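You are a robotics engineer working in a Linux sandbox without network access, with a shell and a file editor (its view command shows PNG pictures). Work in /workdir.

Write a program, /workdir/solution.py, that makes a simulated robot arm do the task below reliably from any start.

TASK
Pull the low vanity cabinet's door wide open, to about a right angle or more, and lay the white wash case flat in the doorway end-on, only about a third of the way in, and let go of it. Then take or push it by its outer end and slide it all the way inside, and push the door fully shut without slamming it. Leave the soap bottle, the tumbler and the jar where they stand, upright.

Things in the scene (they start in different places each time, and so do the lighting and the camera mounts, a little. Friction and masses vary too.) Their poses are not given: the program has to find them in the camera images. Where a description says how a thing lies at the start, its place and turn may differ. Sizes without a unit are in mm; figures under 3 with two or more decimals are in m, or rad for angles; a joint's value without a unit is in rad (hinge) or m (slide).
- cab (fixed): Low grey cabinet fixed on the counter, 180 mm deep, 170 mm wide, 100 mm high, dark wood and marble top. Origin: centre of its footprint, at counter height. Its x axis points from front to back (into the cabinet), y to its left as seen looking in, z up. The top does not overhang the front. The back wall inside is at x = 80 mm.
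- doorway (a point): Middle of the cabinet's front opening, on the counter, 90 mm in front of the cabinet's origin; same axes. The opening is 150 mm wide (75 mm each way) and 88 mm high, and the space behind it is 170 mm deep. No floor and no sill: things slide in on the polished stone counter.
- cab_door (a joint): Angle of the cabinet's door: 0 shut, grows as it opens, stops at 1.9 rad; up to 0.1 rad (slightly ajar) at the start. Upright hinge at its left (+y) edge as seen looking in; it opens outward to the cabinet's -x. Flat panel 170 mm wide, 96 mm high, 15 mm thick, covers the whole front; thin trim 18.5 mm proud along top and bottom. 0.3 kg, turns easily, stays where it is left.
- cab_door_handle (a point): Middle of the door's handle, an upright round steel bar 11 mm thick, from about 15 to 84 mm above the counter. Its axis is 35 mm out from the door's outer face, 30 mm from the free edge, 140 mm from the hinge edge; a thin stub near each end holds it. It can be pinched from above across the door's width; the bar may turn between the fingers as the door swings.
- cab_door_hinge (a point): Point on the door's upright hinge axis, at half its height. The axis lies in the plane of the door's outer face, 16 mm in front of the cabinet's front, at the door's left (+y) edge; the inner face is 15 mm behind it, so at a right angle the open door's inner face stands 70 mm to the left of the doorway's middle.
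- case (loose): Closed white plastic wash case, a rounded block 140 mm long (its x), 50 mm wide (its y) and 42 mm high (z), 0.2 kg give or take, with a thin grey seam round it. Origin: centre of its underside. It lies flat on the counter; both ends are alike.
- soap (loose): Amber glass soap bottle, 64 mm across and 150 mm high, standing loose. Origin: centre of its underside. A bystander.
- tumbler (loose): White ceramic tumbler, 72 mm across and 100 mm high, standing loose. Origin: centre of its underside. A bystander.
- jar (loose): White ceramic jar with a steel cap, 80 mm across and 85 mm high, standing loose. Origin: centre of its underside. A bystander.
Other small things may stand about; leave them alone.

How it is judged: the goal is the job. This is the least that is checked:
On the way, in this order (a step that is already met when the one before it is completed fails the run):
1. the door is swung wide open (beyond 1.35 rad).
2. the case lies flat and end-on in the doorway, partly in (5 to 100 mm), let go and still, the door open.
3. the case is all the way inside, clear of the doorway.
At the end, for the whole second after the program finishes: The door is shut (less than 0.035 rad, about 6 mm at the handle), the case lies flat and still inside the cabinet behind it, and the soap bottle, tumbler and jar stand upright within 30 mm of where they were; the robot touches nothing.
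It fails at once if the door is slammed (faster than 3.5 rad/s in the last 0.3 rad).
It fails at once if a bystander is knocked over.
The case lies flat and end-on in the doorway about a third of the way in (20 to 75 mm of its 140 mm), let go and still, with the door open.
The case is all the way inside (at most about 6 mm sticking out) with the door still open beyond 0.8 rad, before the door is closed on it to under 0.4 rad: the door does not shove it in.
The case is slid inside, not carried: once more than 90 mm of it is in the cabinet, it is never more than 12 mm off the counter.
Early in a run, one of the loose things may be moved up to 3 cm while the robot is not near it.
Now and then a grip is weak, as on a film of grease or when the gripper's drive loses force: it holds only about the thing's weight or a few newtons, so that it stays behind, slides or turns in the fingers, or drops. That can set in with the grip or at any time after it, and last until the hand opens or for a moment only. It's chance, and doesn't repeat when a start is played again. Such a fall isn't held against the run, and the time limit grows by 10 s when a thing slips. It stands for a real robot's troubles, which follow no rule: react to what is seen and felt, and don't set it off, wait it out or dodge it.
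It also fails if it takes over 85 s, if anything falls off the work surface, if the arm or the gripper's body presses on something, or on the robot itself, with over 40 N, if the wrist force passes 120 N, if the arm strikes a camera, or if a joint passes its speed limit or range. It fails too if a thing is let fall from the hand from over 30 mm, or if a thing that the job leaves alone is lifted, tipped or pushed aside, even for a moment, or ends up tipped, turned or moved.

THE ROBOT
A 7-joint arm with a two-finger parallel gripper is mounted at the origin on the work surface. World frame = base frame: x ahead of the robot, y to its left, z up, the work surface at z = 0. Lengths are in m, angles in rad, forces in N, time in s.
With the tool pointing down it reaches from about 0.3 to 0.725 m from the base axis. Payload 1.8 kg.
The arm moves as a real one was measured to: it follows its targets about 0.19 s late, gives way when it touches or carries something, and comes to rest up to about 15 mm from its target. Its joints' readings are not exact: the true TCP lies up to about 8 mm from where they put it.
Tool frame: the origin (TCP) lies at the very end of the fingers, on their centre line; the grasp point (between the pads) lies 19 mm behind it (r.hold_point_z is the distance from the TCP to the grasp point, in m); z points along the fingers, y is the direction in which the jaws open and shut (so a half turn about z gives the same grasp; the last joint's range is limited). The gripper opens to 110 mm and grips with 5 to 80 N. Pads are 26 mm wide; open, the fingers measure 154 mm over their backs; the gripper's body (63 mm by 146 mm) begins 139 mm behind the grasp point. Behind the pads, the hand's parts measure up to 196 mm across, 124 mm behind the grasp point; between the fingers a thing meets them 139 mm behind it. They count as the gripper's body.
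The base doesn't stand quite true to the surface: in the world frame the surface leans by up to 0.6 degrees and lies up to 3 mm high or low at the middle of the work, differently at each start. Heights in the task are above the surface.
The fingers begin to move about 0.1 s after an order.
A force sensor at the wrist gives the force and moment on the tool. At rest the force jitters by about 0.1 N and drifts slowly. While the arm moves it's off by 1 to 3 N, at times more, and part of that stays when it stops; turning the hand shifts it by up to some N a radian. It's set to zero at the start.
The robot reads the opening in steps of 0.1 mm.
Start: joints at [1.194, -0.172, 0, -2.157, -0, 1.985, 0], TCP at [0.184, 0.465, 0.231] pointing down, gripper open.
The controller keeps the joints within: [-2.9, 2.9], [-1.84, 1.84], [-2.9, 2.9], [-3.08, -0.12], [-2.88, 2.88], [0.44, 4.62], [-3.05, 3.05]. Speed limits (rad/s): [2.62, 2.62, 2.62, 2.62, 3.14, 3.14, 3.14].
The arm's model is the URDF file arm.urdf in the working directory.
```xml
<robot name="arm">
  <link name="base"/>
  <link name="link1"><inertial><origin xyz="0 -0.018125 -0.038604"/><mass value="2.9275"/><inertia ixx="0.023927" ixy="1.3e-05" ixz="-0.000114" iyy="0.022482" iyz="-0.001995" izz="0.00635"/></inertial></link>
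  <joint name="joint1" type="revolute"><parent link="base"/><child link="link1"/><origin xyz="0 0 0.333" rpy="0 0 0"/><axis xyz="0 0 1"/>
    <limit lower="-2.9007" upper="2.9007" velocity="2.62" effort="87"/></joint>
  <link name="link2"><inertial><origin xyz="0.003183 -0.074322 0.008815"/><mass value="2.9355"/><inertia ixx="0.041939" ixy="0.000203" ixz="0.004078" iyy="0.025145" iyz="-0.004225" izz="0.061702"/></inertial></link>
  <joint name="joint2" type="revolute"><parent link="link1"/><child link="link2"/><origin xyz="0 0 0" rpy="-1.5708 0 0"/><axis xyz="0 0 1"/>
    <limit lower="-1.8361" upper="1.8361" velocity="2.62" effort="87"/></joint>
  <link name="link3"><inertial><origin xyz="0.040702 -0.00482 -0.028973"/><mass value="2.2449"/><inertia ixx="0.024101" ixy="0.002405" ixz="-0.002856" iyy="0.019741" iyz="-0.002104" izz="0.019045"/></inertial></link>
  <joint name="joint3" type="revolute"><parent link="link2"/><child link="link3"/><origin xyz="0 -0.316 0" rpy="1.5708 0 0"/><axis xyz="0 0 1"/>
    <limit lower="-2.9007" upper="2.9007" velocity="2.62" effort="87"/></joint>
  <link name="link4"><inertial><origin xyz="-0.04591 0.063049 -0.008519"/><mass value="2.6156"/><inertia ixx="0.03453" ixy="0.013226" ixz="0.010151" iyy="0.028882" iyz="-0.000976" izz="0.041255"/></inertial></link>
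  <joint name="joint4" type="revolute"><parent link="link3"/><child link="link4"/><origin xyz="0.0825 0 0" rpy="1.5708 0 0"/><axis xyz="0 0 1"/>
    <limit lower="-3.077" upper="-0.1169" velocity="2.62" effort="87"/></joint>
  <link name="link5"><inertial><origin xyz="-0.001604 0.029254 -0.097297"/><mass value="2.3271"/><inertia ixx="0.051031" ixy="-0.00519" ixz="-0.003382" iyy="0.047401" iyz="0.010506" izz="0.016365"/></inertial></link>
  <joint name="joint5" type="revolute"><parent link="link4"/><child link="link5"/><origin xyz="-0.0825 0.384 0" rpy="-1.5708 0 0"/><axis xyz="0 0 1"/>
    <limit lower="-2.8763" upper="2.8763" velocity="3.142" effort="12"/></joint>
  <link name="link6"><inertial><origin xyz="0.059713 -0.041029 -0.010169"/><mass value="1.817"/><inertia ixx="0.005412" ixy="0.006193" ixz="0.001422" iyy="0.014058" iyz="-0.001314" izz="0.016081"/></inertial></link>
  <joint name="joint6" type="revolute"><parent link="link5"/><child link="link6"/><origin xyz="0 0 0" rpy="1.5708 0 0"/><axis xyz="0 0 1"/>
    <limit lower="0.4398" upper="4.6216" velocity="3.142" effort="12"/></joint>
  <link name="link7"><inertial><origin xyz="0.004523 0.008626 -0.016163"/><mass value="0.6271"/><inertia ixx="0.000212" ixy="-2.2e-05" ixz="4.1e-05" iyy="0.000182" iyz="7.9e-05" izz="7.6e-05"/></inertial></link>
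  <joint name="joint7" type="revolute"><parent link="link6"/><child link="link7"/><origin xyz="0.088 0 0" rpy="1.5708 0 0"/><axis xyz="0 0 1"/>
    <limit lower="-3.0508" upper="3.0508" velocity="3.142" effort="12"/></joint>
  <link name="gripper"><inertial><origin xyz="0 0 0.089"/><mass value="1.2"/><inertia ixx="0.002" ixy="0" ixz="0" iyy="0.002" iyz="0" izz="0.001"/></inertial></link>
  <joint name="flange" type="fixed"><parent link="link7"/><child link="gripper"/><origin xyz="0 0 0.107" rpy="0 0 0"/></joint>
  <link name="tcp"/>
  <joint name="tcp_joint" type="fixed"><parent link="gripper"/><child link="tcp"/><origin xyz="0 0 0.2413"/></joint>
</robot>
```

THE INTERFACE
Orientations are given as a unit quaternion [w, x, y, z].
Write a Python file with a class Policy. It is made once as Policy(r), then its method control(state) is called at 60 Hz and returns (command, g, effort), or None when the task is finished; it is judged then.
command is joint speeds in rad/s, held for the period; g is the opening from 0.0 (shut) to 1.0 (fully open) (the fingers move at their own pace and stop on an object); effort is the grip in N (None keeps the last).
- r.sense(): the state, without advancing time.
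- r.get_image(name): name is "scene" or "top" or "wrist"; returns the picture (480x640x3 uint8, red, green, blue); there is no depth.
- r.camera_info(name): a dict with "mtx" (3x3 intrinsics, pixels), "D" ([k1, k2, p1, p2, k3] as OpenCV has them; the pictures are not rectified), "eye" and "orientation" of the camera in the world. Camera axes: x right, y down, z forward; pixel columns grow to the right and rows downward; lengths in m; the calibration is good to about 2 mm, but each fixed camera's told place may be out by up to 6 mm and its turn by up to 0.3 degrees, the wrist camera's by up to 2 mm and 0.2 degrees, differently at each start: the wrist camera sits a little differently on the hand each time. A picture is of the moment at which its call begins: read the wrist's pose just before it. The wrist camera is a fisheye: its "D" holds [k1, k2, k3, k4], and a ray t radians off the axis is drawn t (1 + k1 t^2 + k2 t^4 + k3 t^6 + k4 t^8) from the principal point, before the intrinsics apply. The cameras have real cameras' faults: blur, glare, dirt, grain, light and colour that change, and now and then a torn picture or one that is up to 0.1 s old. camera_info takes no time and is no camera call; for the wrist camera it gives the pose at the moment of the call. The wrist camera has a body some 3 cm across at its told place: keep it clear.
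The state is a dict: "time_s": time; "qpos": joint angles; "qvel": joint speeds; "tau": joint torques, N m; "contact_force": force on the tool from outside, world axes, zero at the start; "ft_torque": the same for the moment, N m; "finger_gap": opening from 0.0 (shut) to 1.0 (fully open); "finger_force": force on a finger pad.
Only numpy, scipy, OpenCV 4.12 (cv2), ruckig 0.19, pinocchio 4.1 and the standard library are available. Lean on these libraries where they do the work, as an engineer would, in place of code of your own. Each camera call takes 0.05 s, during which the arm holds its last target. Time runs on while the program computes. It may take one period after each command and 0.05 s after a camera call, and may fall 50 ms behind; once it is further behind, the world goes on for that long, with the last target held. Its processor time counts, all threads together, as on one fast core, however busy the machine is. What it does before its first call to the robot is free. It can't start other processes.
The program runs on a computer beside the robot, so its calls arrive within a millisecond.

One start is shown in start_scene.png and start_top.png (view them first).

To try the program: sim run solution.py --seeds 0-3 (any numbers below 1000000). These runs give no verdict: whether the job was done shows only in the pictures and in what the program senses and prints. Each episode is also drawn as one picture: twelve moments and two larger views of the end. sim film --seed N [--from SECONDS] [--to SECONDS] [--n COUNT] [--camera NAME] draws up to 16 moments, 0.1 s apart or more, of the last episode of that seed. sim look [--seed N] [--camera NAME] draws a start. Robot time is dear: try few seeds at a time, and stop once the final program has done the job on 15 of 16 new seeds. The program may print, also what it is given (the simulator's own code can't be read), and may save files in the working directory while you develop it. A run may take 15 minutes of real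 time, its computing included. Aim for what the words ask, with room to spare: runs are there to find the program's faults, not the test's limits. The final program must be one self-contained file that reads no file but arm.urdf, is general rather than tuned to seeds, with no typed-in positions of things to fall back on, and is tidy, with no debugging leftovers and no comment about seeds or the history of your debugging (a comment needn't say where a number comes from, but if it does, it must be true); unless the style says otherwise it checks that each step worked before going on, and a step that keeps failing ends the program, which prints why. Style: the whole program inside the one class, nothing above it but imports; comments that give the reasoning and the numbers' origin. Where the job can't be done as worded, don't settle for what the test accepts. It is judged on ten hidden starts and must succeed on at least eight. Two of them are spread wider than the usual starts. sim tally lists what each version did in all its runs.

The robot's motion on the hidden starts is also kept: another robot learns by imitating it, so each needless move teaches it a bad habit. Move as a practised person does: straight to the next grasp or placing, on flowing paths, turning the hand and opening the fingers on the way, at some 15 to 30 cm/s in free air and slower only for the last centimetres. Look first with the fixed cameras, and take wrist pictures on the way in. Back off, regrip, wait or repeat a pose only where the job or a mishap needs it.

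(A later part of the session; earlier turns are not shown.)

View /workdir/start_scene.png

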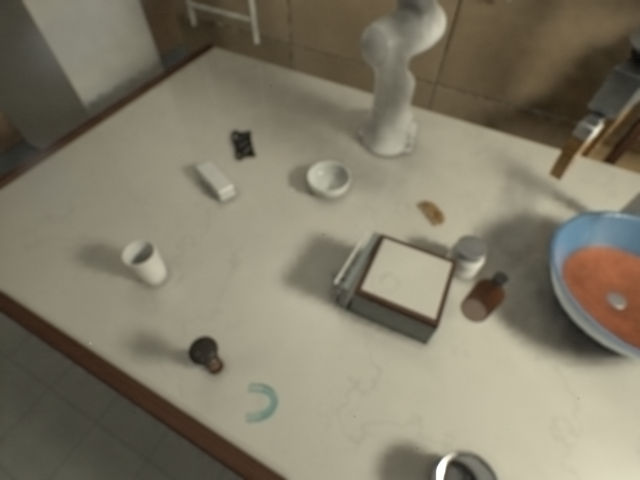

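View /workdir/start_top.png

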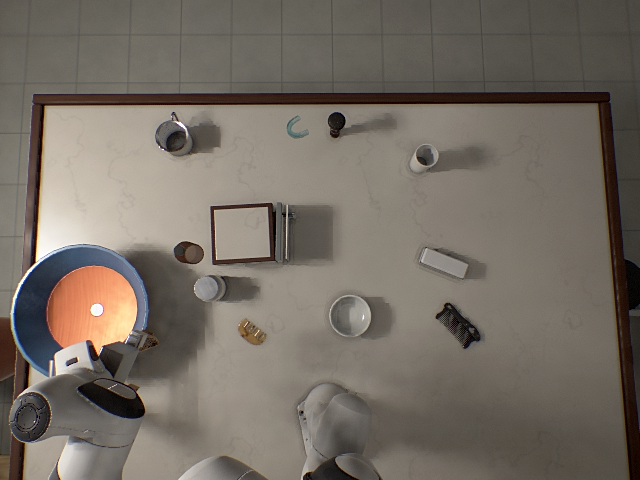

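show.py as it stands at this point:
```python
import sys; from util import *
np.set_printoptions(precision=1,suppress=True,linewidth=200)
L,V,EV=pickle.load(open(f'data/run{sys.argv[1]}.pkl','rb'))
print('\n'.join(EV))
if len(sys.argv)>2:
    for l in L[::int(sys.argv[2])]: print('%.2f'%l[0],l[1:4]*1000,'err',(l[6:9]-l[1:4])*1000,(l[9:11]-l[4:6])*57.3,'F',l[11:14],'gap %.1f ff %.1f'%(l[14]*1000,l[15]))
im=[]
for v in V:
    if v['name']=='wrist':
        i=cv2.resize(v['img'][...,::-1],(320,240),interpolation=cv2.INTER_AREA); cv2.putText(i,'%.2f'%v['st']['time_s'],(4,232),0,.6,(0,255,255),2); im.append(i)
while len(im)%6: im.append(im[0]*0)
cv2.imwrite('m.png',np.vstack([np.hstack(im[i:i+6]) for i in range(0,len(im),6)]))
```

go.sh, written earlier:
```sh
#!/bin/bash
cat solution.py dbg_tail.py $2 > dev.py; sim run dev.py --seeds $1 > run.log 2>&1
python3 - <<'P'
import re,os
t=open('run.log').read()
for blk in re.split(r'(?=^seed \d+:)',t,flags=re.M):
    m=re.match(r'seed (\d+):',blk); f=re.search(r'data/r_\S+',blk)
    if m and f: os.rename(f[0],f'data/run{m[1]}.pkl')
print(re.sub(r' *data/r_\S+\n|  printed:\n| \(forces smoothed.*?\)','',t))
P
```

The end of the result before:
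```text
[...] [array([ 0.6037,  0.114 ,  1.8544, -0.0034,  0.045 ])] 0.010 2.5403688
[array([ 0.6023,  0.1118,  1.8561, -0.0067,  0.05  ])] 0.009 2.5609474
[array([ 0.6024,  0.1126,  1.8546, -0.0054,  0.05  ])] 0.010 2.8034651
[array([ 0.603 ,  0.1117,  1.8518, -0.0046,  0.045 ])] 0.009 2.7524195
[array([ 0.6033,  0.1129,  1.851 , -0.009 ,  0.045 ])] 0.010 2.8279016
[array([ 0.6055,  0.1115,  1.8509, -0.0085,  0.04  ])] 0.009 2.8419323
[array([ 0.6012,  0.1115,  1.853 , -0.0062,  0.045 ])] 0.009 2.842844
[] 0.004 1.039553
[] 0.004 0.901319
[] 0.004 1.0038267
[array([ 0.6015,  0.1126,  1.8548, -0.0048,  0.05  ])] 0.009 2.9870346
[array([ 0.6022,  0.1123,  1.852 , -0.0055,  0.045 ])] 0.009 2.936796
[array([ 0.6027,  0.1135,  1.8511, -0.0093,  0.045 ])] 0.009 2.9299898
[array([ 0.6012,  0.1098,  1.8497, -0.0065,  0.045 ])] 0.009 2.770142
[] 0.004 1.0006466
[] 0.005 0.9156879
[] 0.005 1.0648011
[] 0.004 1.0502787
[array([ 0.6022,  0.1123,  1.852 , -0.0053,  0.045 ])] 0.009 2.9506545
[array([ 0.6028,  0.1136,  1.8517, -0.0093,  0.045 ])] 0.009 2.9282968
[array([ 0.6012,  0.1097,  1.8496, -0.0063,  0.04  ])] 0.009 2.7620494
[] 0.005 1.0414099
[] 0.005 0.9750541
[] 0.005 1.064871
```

```bash
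cd /workdir; ./go.sh 1-1; python3 show.py 1 12
```

View /workdir/m.png

```text
seed 1: ran (33.01 s, 0.26 s of it while the program computed)
  peaks: {'wrist_N': 5.29, 'joint_speed': 0.69}
    20.5 s, shutting the door: the door is still open 0.113 rad
    24.0 s, shutting the door: the door is still open 0.095 rad
    27.4 s, shutting the door: the door is still open 0.093 rad
    30.8 s, shutting the door: the door is still open 0.093 rad
    Stopped: shutting the door failed 4 times.
seed 1 drawn, picture: /workdir/pics/film_27_1.png
1 run

0.02 tumbler [ 0.7435 -0.2698] cab [0.6022 0.1293 1.8308] 0.03 case [ 0.5011 -0.3243  1.09  ]
0.02 >> _open_door
2.99 cab [ 0.6061  0.1116  1.8495 -0.0062  0.035 ] z 0.1751 sc 1.0391
3.19 cab [ 0.6038  0.1126  1.8515 -0.0073  0.045 ] z 0.1653 sc 2.4281
3.39 cab [ 0.6039  0.1123  1.8505 -0.0076  0.045 ] z 0.1527 sc 2.4115
4.47 >> _grip
6.86 >> _release
7.08 cab [ 0.6039  0.1123  1.8505 -0.0073  1.655 ] z 0.0446 sc 2.7036
7.28 cab [ 0.6039  0.1123  1.8505 -0.0073  1.655 ] z 0.0439 sc 2.7526
7.47 cab [ 0.6039  0.1123  1.8505 -0.0073  1.65  ] z 0.0663 sc 2.7829
7.47 >> _pick_case
7.53 tumbler [ 0.7453 -0.2868] cab [0.6039 0.1123 1.8505] 1.655 case [ 0.5029 -0.3413  1.09  ]
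8.28 case [ 0.5246 -0.349   1.12  ] [-0.4215  0.2036] z 0.1231 sc 0.3952
8.47 case [ 0.5228 -0.3503  1.13  ] [-0.4219  0.2046] z 0.1214 sc 0.6185
8.68 case [ 0.5224 -0.3501  1.125 ] [-0.4221  0.2056] z 0.1104 sc 0.688
9.36 >> _grip
9.89 >> _carry_case
9.89 route [0.    0.078 0.42 ] 0.0312
12.32 >> _set_down
12.89 >> _release
13.56 case [0.6387 0.0058 1.8305] [-0.112 -0.004] z 0.0077 sc 0.4081
13.76 case [ 0.6418 -0.01    1.8505] [-0.12   -0.0033] z 0.0085 sc 0.5225
13.81 >> _push_case
16.46 >> _shut_door
20.34 cab [ 0.6032  0.1142  1.8594 -0.0037  0.115 ] z 0.0875 sc 2.5872
20.54 cab [ 0.6035  0.1139  1.8556 -0.0047  0.11  ] z 0.1138 sc 2.6225
20.54 >> _get_clear
21.49 >> _shut_door
23.84 cab [ 0.6035  0.1141  1.8566 -0.0037  0.095 ] z 0.0907 sc 2.597
24.04 cab [ 0.6036  0.1138  1.8546 -0.0048  0.095 ] z 0.117 sc 2.616
24.04 >> _get_clear
24.94 >> _shut_door
27.23 cab [ 0.6035  0.1141  1.8556 -0.0038  0.09  ] z 0.0906 sc 2.5864
27.43 cab [ 0.6036  0.1139  1.8561 -0.0048  0.095 ] z 0.1168 sc 2.6143
27.43 >> _get_clear
28.32 >> _shut_door
30.61 cab [ 0.6035  0.1141  1.8554 -0.0037  0.095 ] z 0.0905 sc 2.5629
30.81 cab [ 0.6036  0.1139  1.856  -0.0048  0.09  ] z 0.1168 sc 2.6171
30.81 >> _get_clear
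0.00 [184.3 465.5 231.9] err [0. 0. 0.] [-0.  0.] F [0. 0. 0.] gap 109.9 ff 0.0
0.61 [194.  460.8 231.1] err [ 11.3 -15.5  -1.7] [0.7 0. ] F [-2.3  4.5  0.7] gap 90.2 ff 0.0
0.81 [235.6 417.8 225.1] err [  9.  -10.4  -0.2] [1.  0.3] F [ 1.4 -0.7  0.1] gap 46.2 ff 0.0
1.01 [271.4 381.9 221.7] err [ 13.4 -13.1  -1.6] [0.8 0.3] F [-0.7  0.3  0.7] gap 45.0 ff 0.0
1.21 [312.2 343.  216.7] err [ 12.9 -12.9  -1.4] [0.9 0.4] F [ 0.7  0.5 -1. ] gap 45.0 ff 0.0
1.41 [351.8 304.6 212.4] err [ 13.4 -13.2  -1.8] [0.9 0.4] F [ 1.   0.7 -0.3] gap 45.0 ff 0.0
1.61 [392.1 266.4 207.4] err [ 13.4 -13.6  -1.5] [0.9 0.4] F [-0.4  2.3 -1.3] gap 45.0 ff 0.0
1.81 [432.7 227.8 202.6] err [ 13.  -13.7  -1.4] [0.9 0.5] F [0.  1.3 0.6] gap 45.0 ff 0.0
2.01 [472.  188.8 198.3] err [ 13.9 -13.3  -1.9] [0.9 0.5] F [ 0.4  0.2 -0.7] gap 45.0 ff 0.0
2.21 [512.  150.1 193.9] err [ 14.2 -13.4  -2.2] [0.9 0.4] F [ 1.3  1.8 -1. ] gap 45.0 ff 0.0
2.41 [552.4 111.3 189. ] err [ 14.  -13.2  -2.1] [0.9 0.4] F [ 0.8 -0.1  0.2] gap 45.0 ff 0.0
2.61 [592.8  72.1 184.2] err [ 13.8 -12.7  -1.9] [0.9 0.4] F [0.6 0.9 0.8] gap 45.0 ff 0.0
2.81 [633.2  33.2 179.8] err [ 13.6 -12.5  -2.3] [1.  0.4] F [0.6 0.5 0.6] gap 45.0 ff 0.0
3.06 [680.4 -14.1 171.8] err [10.5 -7.  -2.1] [0.8 0.2] F [ 1.  -1.1 -1.8] gap 45.0 ff 0.0
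3.31 [697.7 -25.1 158.1] err [ 1.6 -2.6 -6.2] [0.  0.1] F [ 0.7  1.  -1.1] gap 45.0 ff 0.0
3.56 [698.5 -30.1 137.1] err [ 1.8 -0.1 -5. ] [0.1 0. ] F [ 0.2 -0.1 -1.3] gap 45.0 ff 0.0
3.76 [699.  -30.9 121.1] err [ 0.9 -0.2 -5.4] [ 0.  -0.1] F [ 1.1  1.3 -1. ] gap 45.0 ff 0.0
3.96 [697.9 -27.8 103.6] err [ 0.8  1.  -6.4] [ 0.  -0.1] F [ 0.   1.  -1.6] gap 45.0 ff 0.0
4.16 [696.9 -22.1  84.5] err [ 0.5  1.1 -6.4] [ 0.1 -0.1] F [ 1.   1.2 -0.3] gap 45.0 ff 0.0
4.36 [695.9 -17.2  65.9] err [ 0.2  1.1 -4.5] [ 0.1 -0.1] F [ 1.5  0.9 -0.3] gap 45.0 ff 0.0
4.56 [695.6 -13.9  54.4] err [-0.2  1.  -3.3] [ 0. -0.] F [ 1.4  1.  -0.2] gap 45.0 ff 0.0
4.76 [695.1 -11.6  46.3] err [-0.1  0.4 -1.2] [-0.1  0. ] F [ 1.3  0.7 -0.9] gap 45.0 ff 0.0
4.96 [695.7 -11.5  44.4] err [-0.7  0.5  0.2] [-0.3  0.1] F [ 3.2  1.6 -2.7] gap 13.5 ff 4.9
5.16 [698.1 -11.6  44.4] err [-3.2 -0.2  0.2] [-0.6  0.2] F [ 4.2  0.9 -0.5] gap 8.3 ff 25.0
5.36 [697.8 -17.7  44.5] err [ -4.2 -10.    0.1] [-3.6 -0. ] F [ 5.   1.9 -1.2] gap 8.3 ff 25.0
5.56 [691.9 -49.6  44.6] err [-4.9 -8.4  0. ] [-4.  -0.1] F [ 5.8 -1.  -0.8] gap 8.3 ff 25.0
5.76 [679.9 -78.3  44.7] err [-6.2 -8.6 -0.1] [-4.1 -0. ] F [ 2.8 -0.7 -1.1] gap 8.3 ff 25.0
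5.96 [ 661.1 -104.7   45. ] err [-6.8 -7.4 -0.3] [-4.2 -0. ] F [ 0.7 -2.1 -1. ] gap 8.3 ff 25.0
6.16 [ 637.8 -125.7   45.2] err [-8.  -6.7 -0.6] [-4.3  0. ] F [ 1.1 -1.5  0.1] gap 8.3 ff 25.1
6.36 [ 610.4 -141.1   45.5] err [-8.9 -5.7 -0.9] [-4.4 -0. ] F [-1.4 -0.9  1.2] gap 8.3 ff 25.1
6.56 [ 580.4 -150.    45.8] err [-9.7 -4.5 -1.2] [-4.5  0. ] F [-2.6  0.3  3. ] gap 8.3 ff 25.1
6.76 [ 552.  -152.2   46.2] err [-4.6 -4.1 -1.6] [-2.2 -0.1] F [-4.1  1.3  3.4] gap 8.3 ff 25.1
6.96 [ 545.3 -152.    46.3] err [-1.  -4.4 -1.7] [-0.4 -0.1] F [-3.5  3.4  3. ] gap 8.3 ff 25.1
7.21 [ 540.5 -157.8   43.4] err [2.9 1.3 4. ] [-0.   0.3] F [-3.3 -0.9 -0.5] gap 44.4 ff 0.0
7.46 [ 534.4 -159.    63.2] err [-1.8  0.7 19.7] [0.1 0.5] F [-2.6 -0.2 -1.3] gap 45.0 ff 0.0
7.76 [ 519.4 -168.   117.7] err [ -1.7 -17.7   5.9] [6.6 0.8] F [-3.8  3.1  1.7] gap 64.8 ff 0.0
7.96 [ 512.6 -226.1  123.8] err [ -0.4 -13.4   0.7] [16.3  1.2] F [-3.4 -0.7 -0.2] gap 83.7 ff 0.0
8.16 [ 508.7 -277.2  122.1] err [ -1.5 -18.1   1.3] [18.9  1.6] F [-1.2 -0.5 -1.4] gap 84.0 ff 0.0
8.41 [ 501.6 -335.5  123.1] err [ 1.9 -4.1 -1.8] [4.9 0.2] F [-0.1 -3.6  0. ] gap 84.0 ff 0.0
8.66 [ 507.1 -335.5  112.1] err [  4.   -8.8 -13.6] [-0.1 -0.3] F [-1.6  1.9  0.4] gap 78.0 ff 0.0
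8.91 [ 517.9 -348.4   73.8] err [ 2.8 -0.4 -8.3] [-0.3 -0.1] F [-1.5 -1.6 -2.2] gap 78.0 ff 0.0
9.11 [ 523.4 -349.6   49.3] err [-0.6 -0.5 -7.9] [-0.5 -0.1] F [-0.4 -1.  -0.9] gap 78.0 ff 0.0
9.31 [ 522.6 -349.6   28.2] err [ 0.3 -0.5 -5.1] [-0.3 -0.1] F [-0.5 -0.4 -1.5] gap 78.0 ff 0.0
9.51 [ 522.9 -349.5   15.9] err [-0.1 -0.6 -3. ] [-0.1 -0.1] F [-0.7 -0.6 -1. ] gap 78.0 ff 0.0
9.71 [ 522.2 -350.     9.8] err [ 0.6 -0.2 -0.1] [-0.2  0.1] F [-0.5 -0.3 -1.1] gap 78.0 ff 0.0
9.91 [ 522.6 -350.8    9.5] err [0.2 0.7 0.2] [-0.3  0.1] F [-0.8 -0.8 -0.4] gap 48.3 ff 30.0
10.11 [ 522.4 -350.5   10.2] err [3.6 1.5 5.4] [-0.8  0.1] F [-0.9 -1.1 -3.2] gap 48.3 ff 30.0
10.31 [ 538.5 -344.    22.2] err [11.3  6.4  3. ] [-1.1  0.1] F [-0.4 -3.2 -1.3] gap 48.3 ff 30.0
10.51 [ 571.9 -321.8   25.1] err [8.3 6.4 0.6] [ 0.2 -0. ] F [ 0.2 -1.7 -3.1] gap 48.3 ff 30.0
10.71 [ 598.1 -298.3   24.7] err [8.7 9.8 0.9] [0.9 0. ] F [-0.9 -1.6 -1.7] gap 48.3 ff 30.0
10.91 [ 622.3 -268.7   26. ] err [ 7.5 10.4 -0.4] [ 1.2 -0. ] F [-0.2 -0.3 -1.8] gap 48.3 ff 30.0
11.11 [ 642.5 -236.6   25.9] err [ 6.2 11.2 -0.2] [ 1.6 -0. ] F [-0.7 -0.9 -2. ] gap 48.3 ff 30.0
11.31 [ 658.6 -202.1   26. ] err [ 4.3 11.8 -0.3] [2.1 0. ] F [-0.4  0.7 -2. ] gap 48.3 ff 30.0
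11.51 [ 669.4 -165.7   25.8] err [ 2.4 12.2 -0.2] [2.2 0. ] F [ 0.7 -1.2 -3.4] gap 48.3 ff 30.0
11.71 [ 674.2 -128.3   25.7] err [ 0.3 12.6 -0. ] [ 2.2 -0. ] F [ 0.7 -1.1 -2.9] gap 48.3 ff 30.0
11.91 [673.1 -90.6  25. ] err [-2.  12.5  0.6] [ 2.1 -0. ] F [ 0.7  0.5 -1.5] gap 48.3 ff 30.0
12.11 [664.8 -53.3  25.1] err [-3.1 11.5  0.4] [ 1.9 -0. ] F [ 1.8  0.8 -3.7] gap 48.3 ff 30.0
12.31 [654.  -21.7  24.6] err [-3.   6.7 -1. ] [1.1 0. ] F [ 1.7  1.5 -2.6] gap 48.3 ff 30.0
12.51 [645.1  -4.3  20.6] err [-2.1  5.3 -1.4] [0.7 0. ] F [ 0.7  1.  -1.4] gap 48.3 ff 30.0
12.71 [641.1   5.2  15. ] err [-0.2  0.2 -3. ] [0.1 0. ] F [ 1.   1.3 -1.7] gap 48.3 ff 30.0
12.91 [641.1   5.1   7.9] err [-0.2 -0.1 -0. ] [-0. -0.] F [-0.3  0.5  2.4] gap 48.3 ff 30.0
13.11 [641.8   5.4   8. ] err [-0.8 -0.4 -0.2] [-0.1  0. ] F [ 1.2  1.  -0.7] gap 72.5 ff 0.0
13.31 [642.2   4.    8.5] err [ 0.8 -6.1 -0.5] [ 0.  -0.1] F [ 1.6  2.5 -0.8] gap 77.8 ff 0.2
13.51 [648.  -17.7   7.6] err [ 2.  -8.6  0.9] [ 0.1 -0.1] F [ 1.1  0.9 -1. ] gap 78.0 ff 0.0
13.76 [658.5 -56.8   8.9] err [ 3.1 -9.9  0.3] [ 0. -0.] F [ 1.6  1.3 -0.7] gap 78.0 ff 0.0
14.01 [665.4 -82.4   9.8] err [ 1.9 -4.4 -0.2] [ 0.  -0.1] F [ 1.5 -0.5 -0.8] gap 78.0 ff 0.0
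14.21 [667.2 -89.2   9.5] err [ 1.  -0.5  0.2] [ 0.  -0.1] F [ 0.9  1.1 -0.4] gap 39.3 ff 0.0
14.41 [667.5 -89.    8.8] err [-1.3  2.5  0.9] [0.1 0. ] F [ 1.6  0.4 -0.8] gap 22.2 ff 0.0
14.61 [661.6 -77.5   8.8] err [-1.7  5.7  0.8] [-0. -0.] F [ 1.6  0.6 -0.8] gap 21.9 ff 0.0
14.81 [654.8 -56.6   9.6] err [-1.5  7.2  0.1] [-0.2 -0. ] F [ 1.2  0.6 -1.1] gap 21.9 ff 0.2
15.01 [648.7 -34.    9.6] err [-1.9  7.8  0.1] [-0.2 -0.1] F [ 1.2 -0.1 -0.4] gap 21.9 ff 0.1
15.21 [642.4 -10.9   9.6] err [-2.1  7.8  0. ] [-0.1 -0.1] F [ 0.8  0.1 -1.6] gap 21.9 ff 0.1
15.41 [636.4  11.1   9.7] err [-1.3  4.7 -0. ] [-0.1 -0.1] F [ 1.5  1.1 -0.5] gap 21.9 ff 0.1
15.61 [633.2  22.6   9.7] err [-1.  3. -0.] [-0. -0.] F [ 1.2  0.5 -1.1] gap 21.9 ff 0.2
15.81 [631.6  28.    9.7] err [-0.2  0.7  0. ] [-0.1  0.1] F [ 1.4  1.  -1.1] gap 21.9 ff 0.1
16.01 [631.2  27.   11.6] err [ 2.2 -5.1  4.4] [-0.  -0.1] F [ 0.9  1.4 -1.8] gap 2.3 ff 0.0
16.21 [638.    6.9  30.6] err [ 1.1 -8.3  8.7] [ 0.2 -0.3] F [ 0.9  1.2 -1.8] gap 0.4 ff 0.0
16.41 [640.6 -19.   61.7] err [-1.  -6.8 12.3] [ 0. -1.] F [ 1.7  0.6 -2.1] gap 0.4 ff 0.0
16.66 [635.4 -44.9 106.4] err [ -7.1 -10.3   8.5] [-0.1 -0.7] F [2.1 1.3 0.3] gap 0.4 ff 0.0
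16.86 [602.8 -72.1 119.9] err [-16.1  -8.7   0.7] [ 0.1 -0. ] F [ 3.   0.7 -0.4] gap 0.4 ff 0.0
17.06 [552.4 -98.5 117.2] err [-13.5  -7.   -0.6] [ 0.2 -0. ] F [ 0.9  0.5 -0.9] gap 0.4 ff 0.0
17.26 [ 519.9 -115.7  105.8] err [ -1.9  -0.6 -12.4] [0.1 0.1] F [-0.3 -1.4  0. ] gap 0.4 ff 0.0
17.46 [ 520.8 -114.7   69.8] err [ 2.3 -1.1 -5.4] [ 0. -0.] F [ 2.2  0.9 -1.3] gap 0.4 ff 0.0
17.66 [ 538.7 -114.7   59. ] err [ 6.7  1.4 -0.3] [-0.3  0.1] F [ 0.8  0.8 -1.1] gap 0.4 ff 0.0
17.86 [ 563.4 -112.8   60.9] err [ 7.7  2.3 -2.2] [-0.3  0.1] F [1.8 0.8 0.8] gap 0.4 ff 0.5
18.06 [ 587.3 -106.4   59.5] err [ 8.2  4.2 -0.9] [-0.2  0.1] F [ 1.   1.2 -0.1] gap 0.4 ff 0.5
18.26 [609.9 -93.8  59. ] err [ 7.   5.9 -0.3] [-0.1  0.1] F [1.2 0.7 0.2] gap 0.4 ff 0.4
18.46 [628.8 -75.9  58.6] err [5.1 7.4 0.1] [-0.  0.] F [ 0.7  0.2 -0.3] gap 0.4 ff 0.4
18.66 [642.2 -53.7  58.5] err [3.1 7.7 0.2] [ 0.  -0.1] F [ 1.  -0.  -0.8] gap 0.4 ff 0.4
18.86 [650.1 -33.2  58.3] err [-0.1  4.9  0.4] [0.  0.1] F [ 1.2  1.  -0. ] gap 0.4 ff 0.3
19.06 [652.  -22.6  57.9] err [-1.5  2.7  0.7] [0.  0.1] F [ 1.4  0.6 -0.7] gap 0.4 ff 0.2
19.26 [650.6 -17.5  58.1] err [-0.9  2.7  0.5] [0.  0.2] F [ 1.8  0.  -0.8] gap 0.4 ff 0.2
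19.46 [649.5 -12.2  58.4] err [-0.6  2.3  0.2] [-0.   0.2] F [ 1.8  0.2 -0.5] gap 0.4 ff 0.2
19.66 [648.5  -7.6  58.5] err [-0.2  1.5  0.2] [-0.   0.2] F [ 1.   0.7 -0.4] gap 0.4 ff 0.2
19.86 [648.2  -6.7  58.5] err [ 0.6 -2.2  0.5] [-0.  0.] F [ 0.9  1.  -0.8] gap 0.4 ff 0.0
20.06 [652.8 -17.4  61.4] err [ 0.9 -7.5  3.9] [ 0. -0.] F [ 0.1  2.1 -0.7] gap 0.4 ff 0.0
20.26 [658.3 -37.1  76.4] err [-0.6 -1.4  9.7] [ 0.1 -0. ] F [ 2.1  0.4 -1.3] gap 0.4 ff 0.0
20.51 [660.5 -45.4 110.2] err [-0.  -3.1  5.9] [-0.3  0.1] F [1.8 1.4 0.3] gap 0.4 ff 0.0
20.76 [660.8 -49.3 121.2] err [ 0.4  0.8 -2.2] [-0.  -0.2] F [ 1.1  0.7 -0.9] gap 0.4 ff 0.0
20.96 [661.3 -48.5 123.2] err [ 0.5 -2.   2.5] [-0.2 -0.2] F [ 1.3  1.1 -0.3] gap 0.4 ff 0.0
21.16 [661.4 -48.4 123.7] err [ 0.5 -2.1  2.1] [-0.2 -0.2] F [ 1.4  1.  -0.9] gap 0.4 ff 0.0
21.36 [661.3 -48.4 123.7] err [ 0.5 -2.1  2.1] [-0.2 -0.2] F [ 1.3  1.1 -0.7] gap 0.4 ff 0.0
21.56 [661.4 -48.4 123.8] err [ 0.2 -2.   1.7] [-0.2 -0.2] F [ 1.2  1.1 -0.5] gap 0.4 ff 0.0
21.76 [660.9 -49.6 119. ] err [-4.1  0.9 -8.4] [0.2 0.1] F [1.9 0.6 1.6] gap 0.4 ff 0.0
21.96 [655.  -48.7  86.9] err [-0.4  1.6 -9.6] [0.4 0.2] F [ 1.1  1.3 -1.1] gap 0.4 ff 0.0
22.16 [655.2 -44.1  61.9] err [-1.6  5.6  0.3] [0.3 0.2] F [ 1.   0.5 -1.8] gap 0.4 ff 0.0
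22.36 [653.6 -29.9  62.9] err [-1.7  4.6 -1.1] [-0.1  0.3] F [ 1.3  0.9 -0.2] gap 0.4 ff 0.0
22.56 [651.2 -20.3  62.4] err [-0.3  3.  -0.6] [-0.2  0.3] F [ 1.7  1.3 -0.4] gap 0.4 ff 0.0
22.76 [650.1 -15.8  61.4] err [-0.1  3.4  0.4] [-0.1  0.2] F [ 1.4  0.7 -0.2] gap 0.4 ff 0.0
22.96 [649.3  -9.8  61.6] err [-0.2  2.3  0.2] [-0.1  0.1] F [ 1.5  1.2 -0.1] gap 0.4 ff 0.0
23.16 [648.7  -5.4  61.7] err [-0.2  1.5  0.1] [-0.   0.1] F [ 1.4  0.7 -0.5] gap 0.4 ff 0.1
23.36 [648.6  -4.8  61.7] err [ 0.6 -2.   0.5] [-0.  0.] F [ 0.8  1.1 -0.6] gap 0.4 ff 0.1
23.56 [653.3 -15.1  64.6] err [ 0.8 -7.8  3.8] [ 0.  -0.1] F [ 0.9  2.1 -1.3] gap 0.4 ff 0.0
23.76 [658.8 -35.   79.6] err [-0.7 -1.4  9.7] [ 0.1 -0.1] F [ 1.7 -0.1 -1.1] gap 0.4 ff 0.0
24.01 [661.2 -43.3 113.4] err [-0.1 -3.1  5.9] [-0.3  0.1] F [ 1.6  1.9 -0. ] gap 0.4 ff 0.0
24.26 [660.9 -46.6 122.7] err [ 0.5  1.8 -5.8] [ 0.  -0.2] F [1.8 0.3 0.9] gap 0.4 ff 0.0
24.46 [659.9 -42.9 115. ] err [ 1.4 -2.   2. ] [-0.1 -0.4] F [ 1.6  1.  -0.9] gap 0.4 ff 0.0
24.66 [660.7 -43.1 115. ] err [ 0.6 -1.8  1.9] [-0.1 -0.3] F [ 1.3  1.2 -0.8] gap 0.4 ff 0.0
24.86 [661.6 -43.4 115.1] err [-0.3 -1.4  1.9] [-0.1 -0.2] F [ 1.4  1.  -0.3] gap 0.4 ff 0.0
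25.06 [662.3 -43.7 115.2] err [-1.8 -1.4  1.5] [-0.2 -0.1] F [ 1.4  1.2 -0.6] gap 0.4 ff 0.0
25.26 [657.5 -45.1 109.6] err [-1.6 -1.  -8.1] [0.1 0.2] F [0.7 1.1 1.1] gap 0.4 ff 0.0
25.46 [654.5 -46.3  78.4] err [ 0.4  1.9 -7.6] [0.3 0.1] F [ 0.8  0.4 -1.6] gap 0.4 ff 0.0
25.66 [654.2 -38.9  60.5] err [-0.9  5.4  1.3] [-0.   0.1] F [ 1.7  0.5 -1.9] gap 0.4 ff 0.0
25.86 [652.1 -25.1  63.5] err [-0.7  3.5 -1.7] [-0.2  0.2] F [1.3 1.7 0.1] gap 0.4 ff 0.0
26.06 [650.7 -18.6  61.7] err [-0.3  3.1  0.1] [-0.2  0.3] F [ 2.1  0.9 -0.6] gap 0.4 ff 0.0
26.26 [649.8 -13.5  61.3] err [-0.2  3.   0.5] [-0.1  0.2] F [ 1.7  0.8 -0.7] gap 0.4 ff 0.0
26.46 [649.   -7.8  61.7] err [-0.3  2.   0.1] [-0.1  0.1] F [ 1.3  1.3 -0.6] gap 0.4 ff 0.0
26.66 [648.3  -4.5  61.7] err [ 0.1 -0.7  0.1] [-0.  0.] F [ 1.4  0.8 -0.4] gap 0.4 ff 0.2
26.86 [649.8  -7.7  62.7] err [ 1.6 -7.1  1.8] [ 0.  -0.1] F [ 0.5  2.6 -0.6] gap 0.4 ff 0.0
27.06 [656.8 -29.4  70.9] err [-0.1 -2.9  8. ] [ 0.1 -0.1] F [ 1.2  0.6 -1.3] gap 0.4 ff 0.0
27.31 [659.9 -39.9 102.7] err [ 0.3 -3.9  8.1] [-0.3  0. ] F [1.  1.3 0.4] gap 0.4 ff 0.0
27.56 [661.5 -48.5 125.3] err [-0.2  3.4 -8.4] [ 0.  -0.1] F [ 1.5 -0.2  1.9] gap 0.4 ff 0.0
27.76 [658.9 -43.1 116.2] err [ 2.3 -1.9  0.6] [-0.1 -0.4] F [ 1.   1.5 -1.4] gap 0.4 ff 0.0
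27.96 [659.9 -43.  114.8] err [ 1.3 -2.1  2. ] [-0.1 -0.4] F [ 1.1  1.2 -0.4] gap 0.4 ff 0.0
28.16 [661.  -43.3 114.9] err [ 0.2 -1.7  2. ] [-0.1 -0.3] F [ 1.3  1.1 -0.5] gap 0.4 ff 0.0
28.36 [661.9 -43.6 114.9] err [-0.7 -1.4  1.9] [-0.1 -0.2] F [ 1.4  1.  -0.6] gap 0.4 ff 0.0
28.56 [663.  -45.2 113.9] err [-5.2 -0.4 -2.6] [-0.1  0.3] F [2.3 0.4 0.6] gap 0.4 ff 0.0
28.76 [656.4 -46.   93.8] err [ -1.2   0.4 -11.5] [0.2 0.3] F [1.5 1.  1.4] gap 0.4 ff 0.0
28.96 [655.2 -43.9  63. ] err [-1.1  5.2 -0.2] [0.3 0.2] F [ 1.7 -0.4 -2.3] gap 0.4 ff 0.0
29.16 [653.7 -30.3  62.6] err [-1.6  4.6 -0.9] [-0.1  0.3] F [ 1.4  1.3 -0.3] gap 0.4 ff 0.0
29.36 [650.9 -20.3  62.4] err [-0.1  2.9 -0.7] [-0.2  0.2] F [ 1.4  1.2 -0.5] gap 0.4 ff 0.0
29.56 [649.9 -16.   61.1] err [-0.   3.5  0.6] [-0.1  0.2] F [ 1.8  0.9 -0.6] gap 0.4 ff 0.0
29.76 [649.2 -10.   61.5] err [-0.1  2.4  0.2] [-0.1  0.1] F [ 1.   1.  -0.5] gap 0.4 ff 0.0
29.96 [648.4  -5.2  61.6] err [0.1 1.2 0.1] [-0.   0.1] F [ 1.5  1.3 -0.6] gap 0.4 ff 0.0
30.16 [648.6  -5.1  61.7] err [ 0.9 -3.4  0.8] [0. 0.] F [ 0.7  1.5 -0.7] gap 0.4 ff 0.0
30.36 [654.5 -19.6  65.7] err [ 0.4 -6.5  5. ] [ 0.1 -0.1] F [ 2.3  1.3 -1.2] gap 0.4 ff 0.0
30.56 [659.4 -36.3  83.6] err [-0.9 -1.7  9.9] [ 0.1 -0. ] F [ 2.   0.5 -1. ] gap 0.4 ff 0.0
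30.81 [661.2 -46.9 121.2] err [ 0.1  1.9 -4.5] [ 0. -0.] F [ 1.  -0.2  0.9] gap 0.4 ff 0.0
31.06 [659.9 -45.4 120.5] err [ 1.3  0.4 -3.7] [-0.  -0.3] F [ 1.   1.4 -0.8] gap 0.4 ff 0.0
31.26 [659.9 -43.  114.8] err [ 1.4 -2.   2. ] [-0.1 -0.4] F [ 1.   0.7 -0.2] gap 0.4 ff 0.0
31.46 [660.9 -43.3 114.8] err [ 0.4 -1.7  2. ] [-0.1 -0.3] F [ 1.3  0.9 -0.1] gap 0.4 ff 0.0
31.66 [661.8 -43.6 114.9] err [-0.5 -1.4  1.9] [-0.1 -0.2] F [ 1.4  0.8 -0.6] gap 0.4 ff 0.0
```

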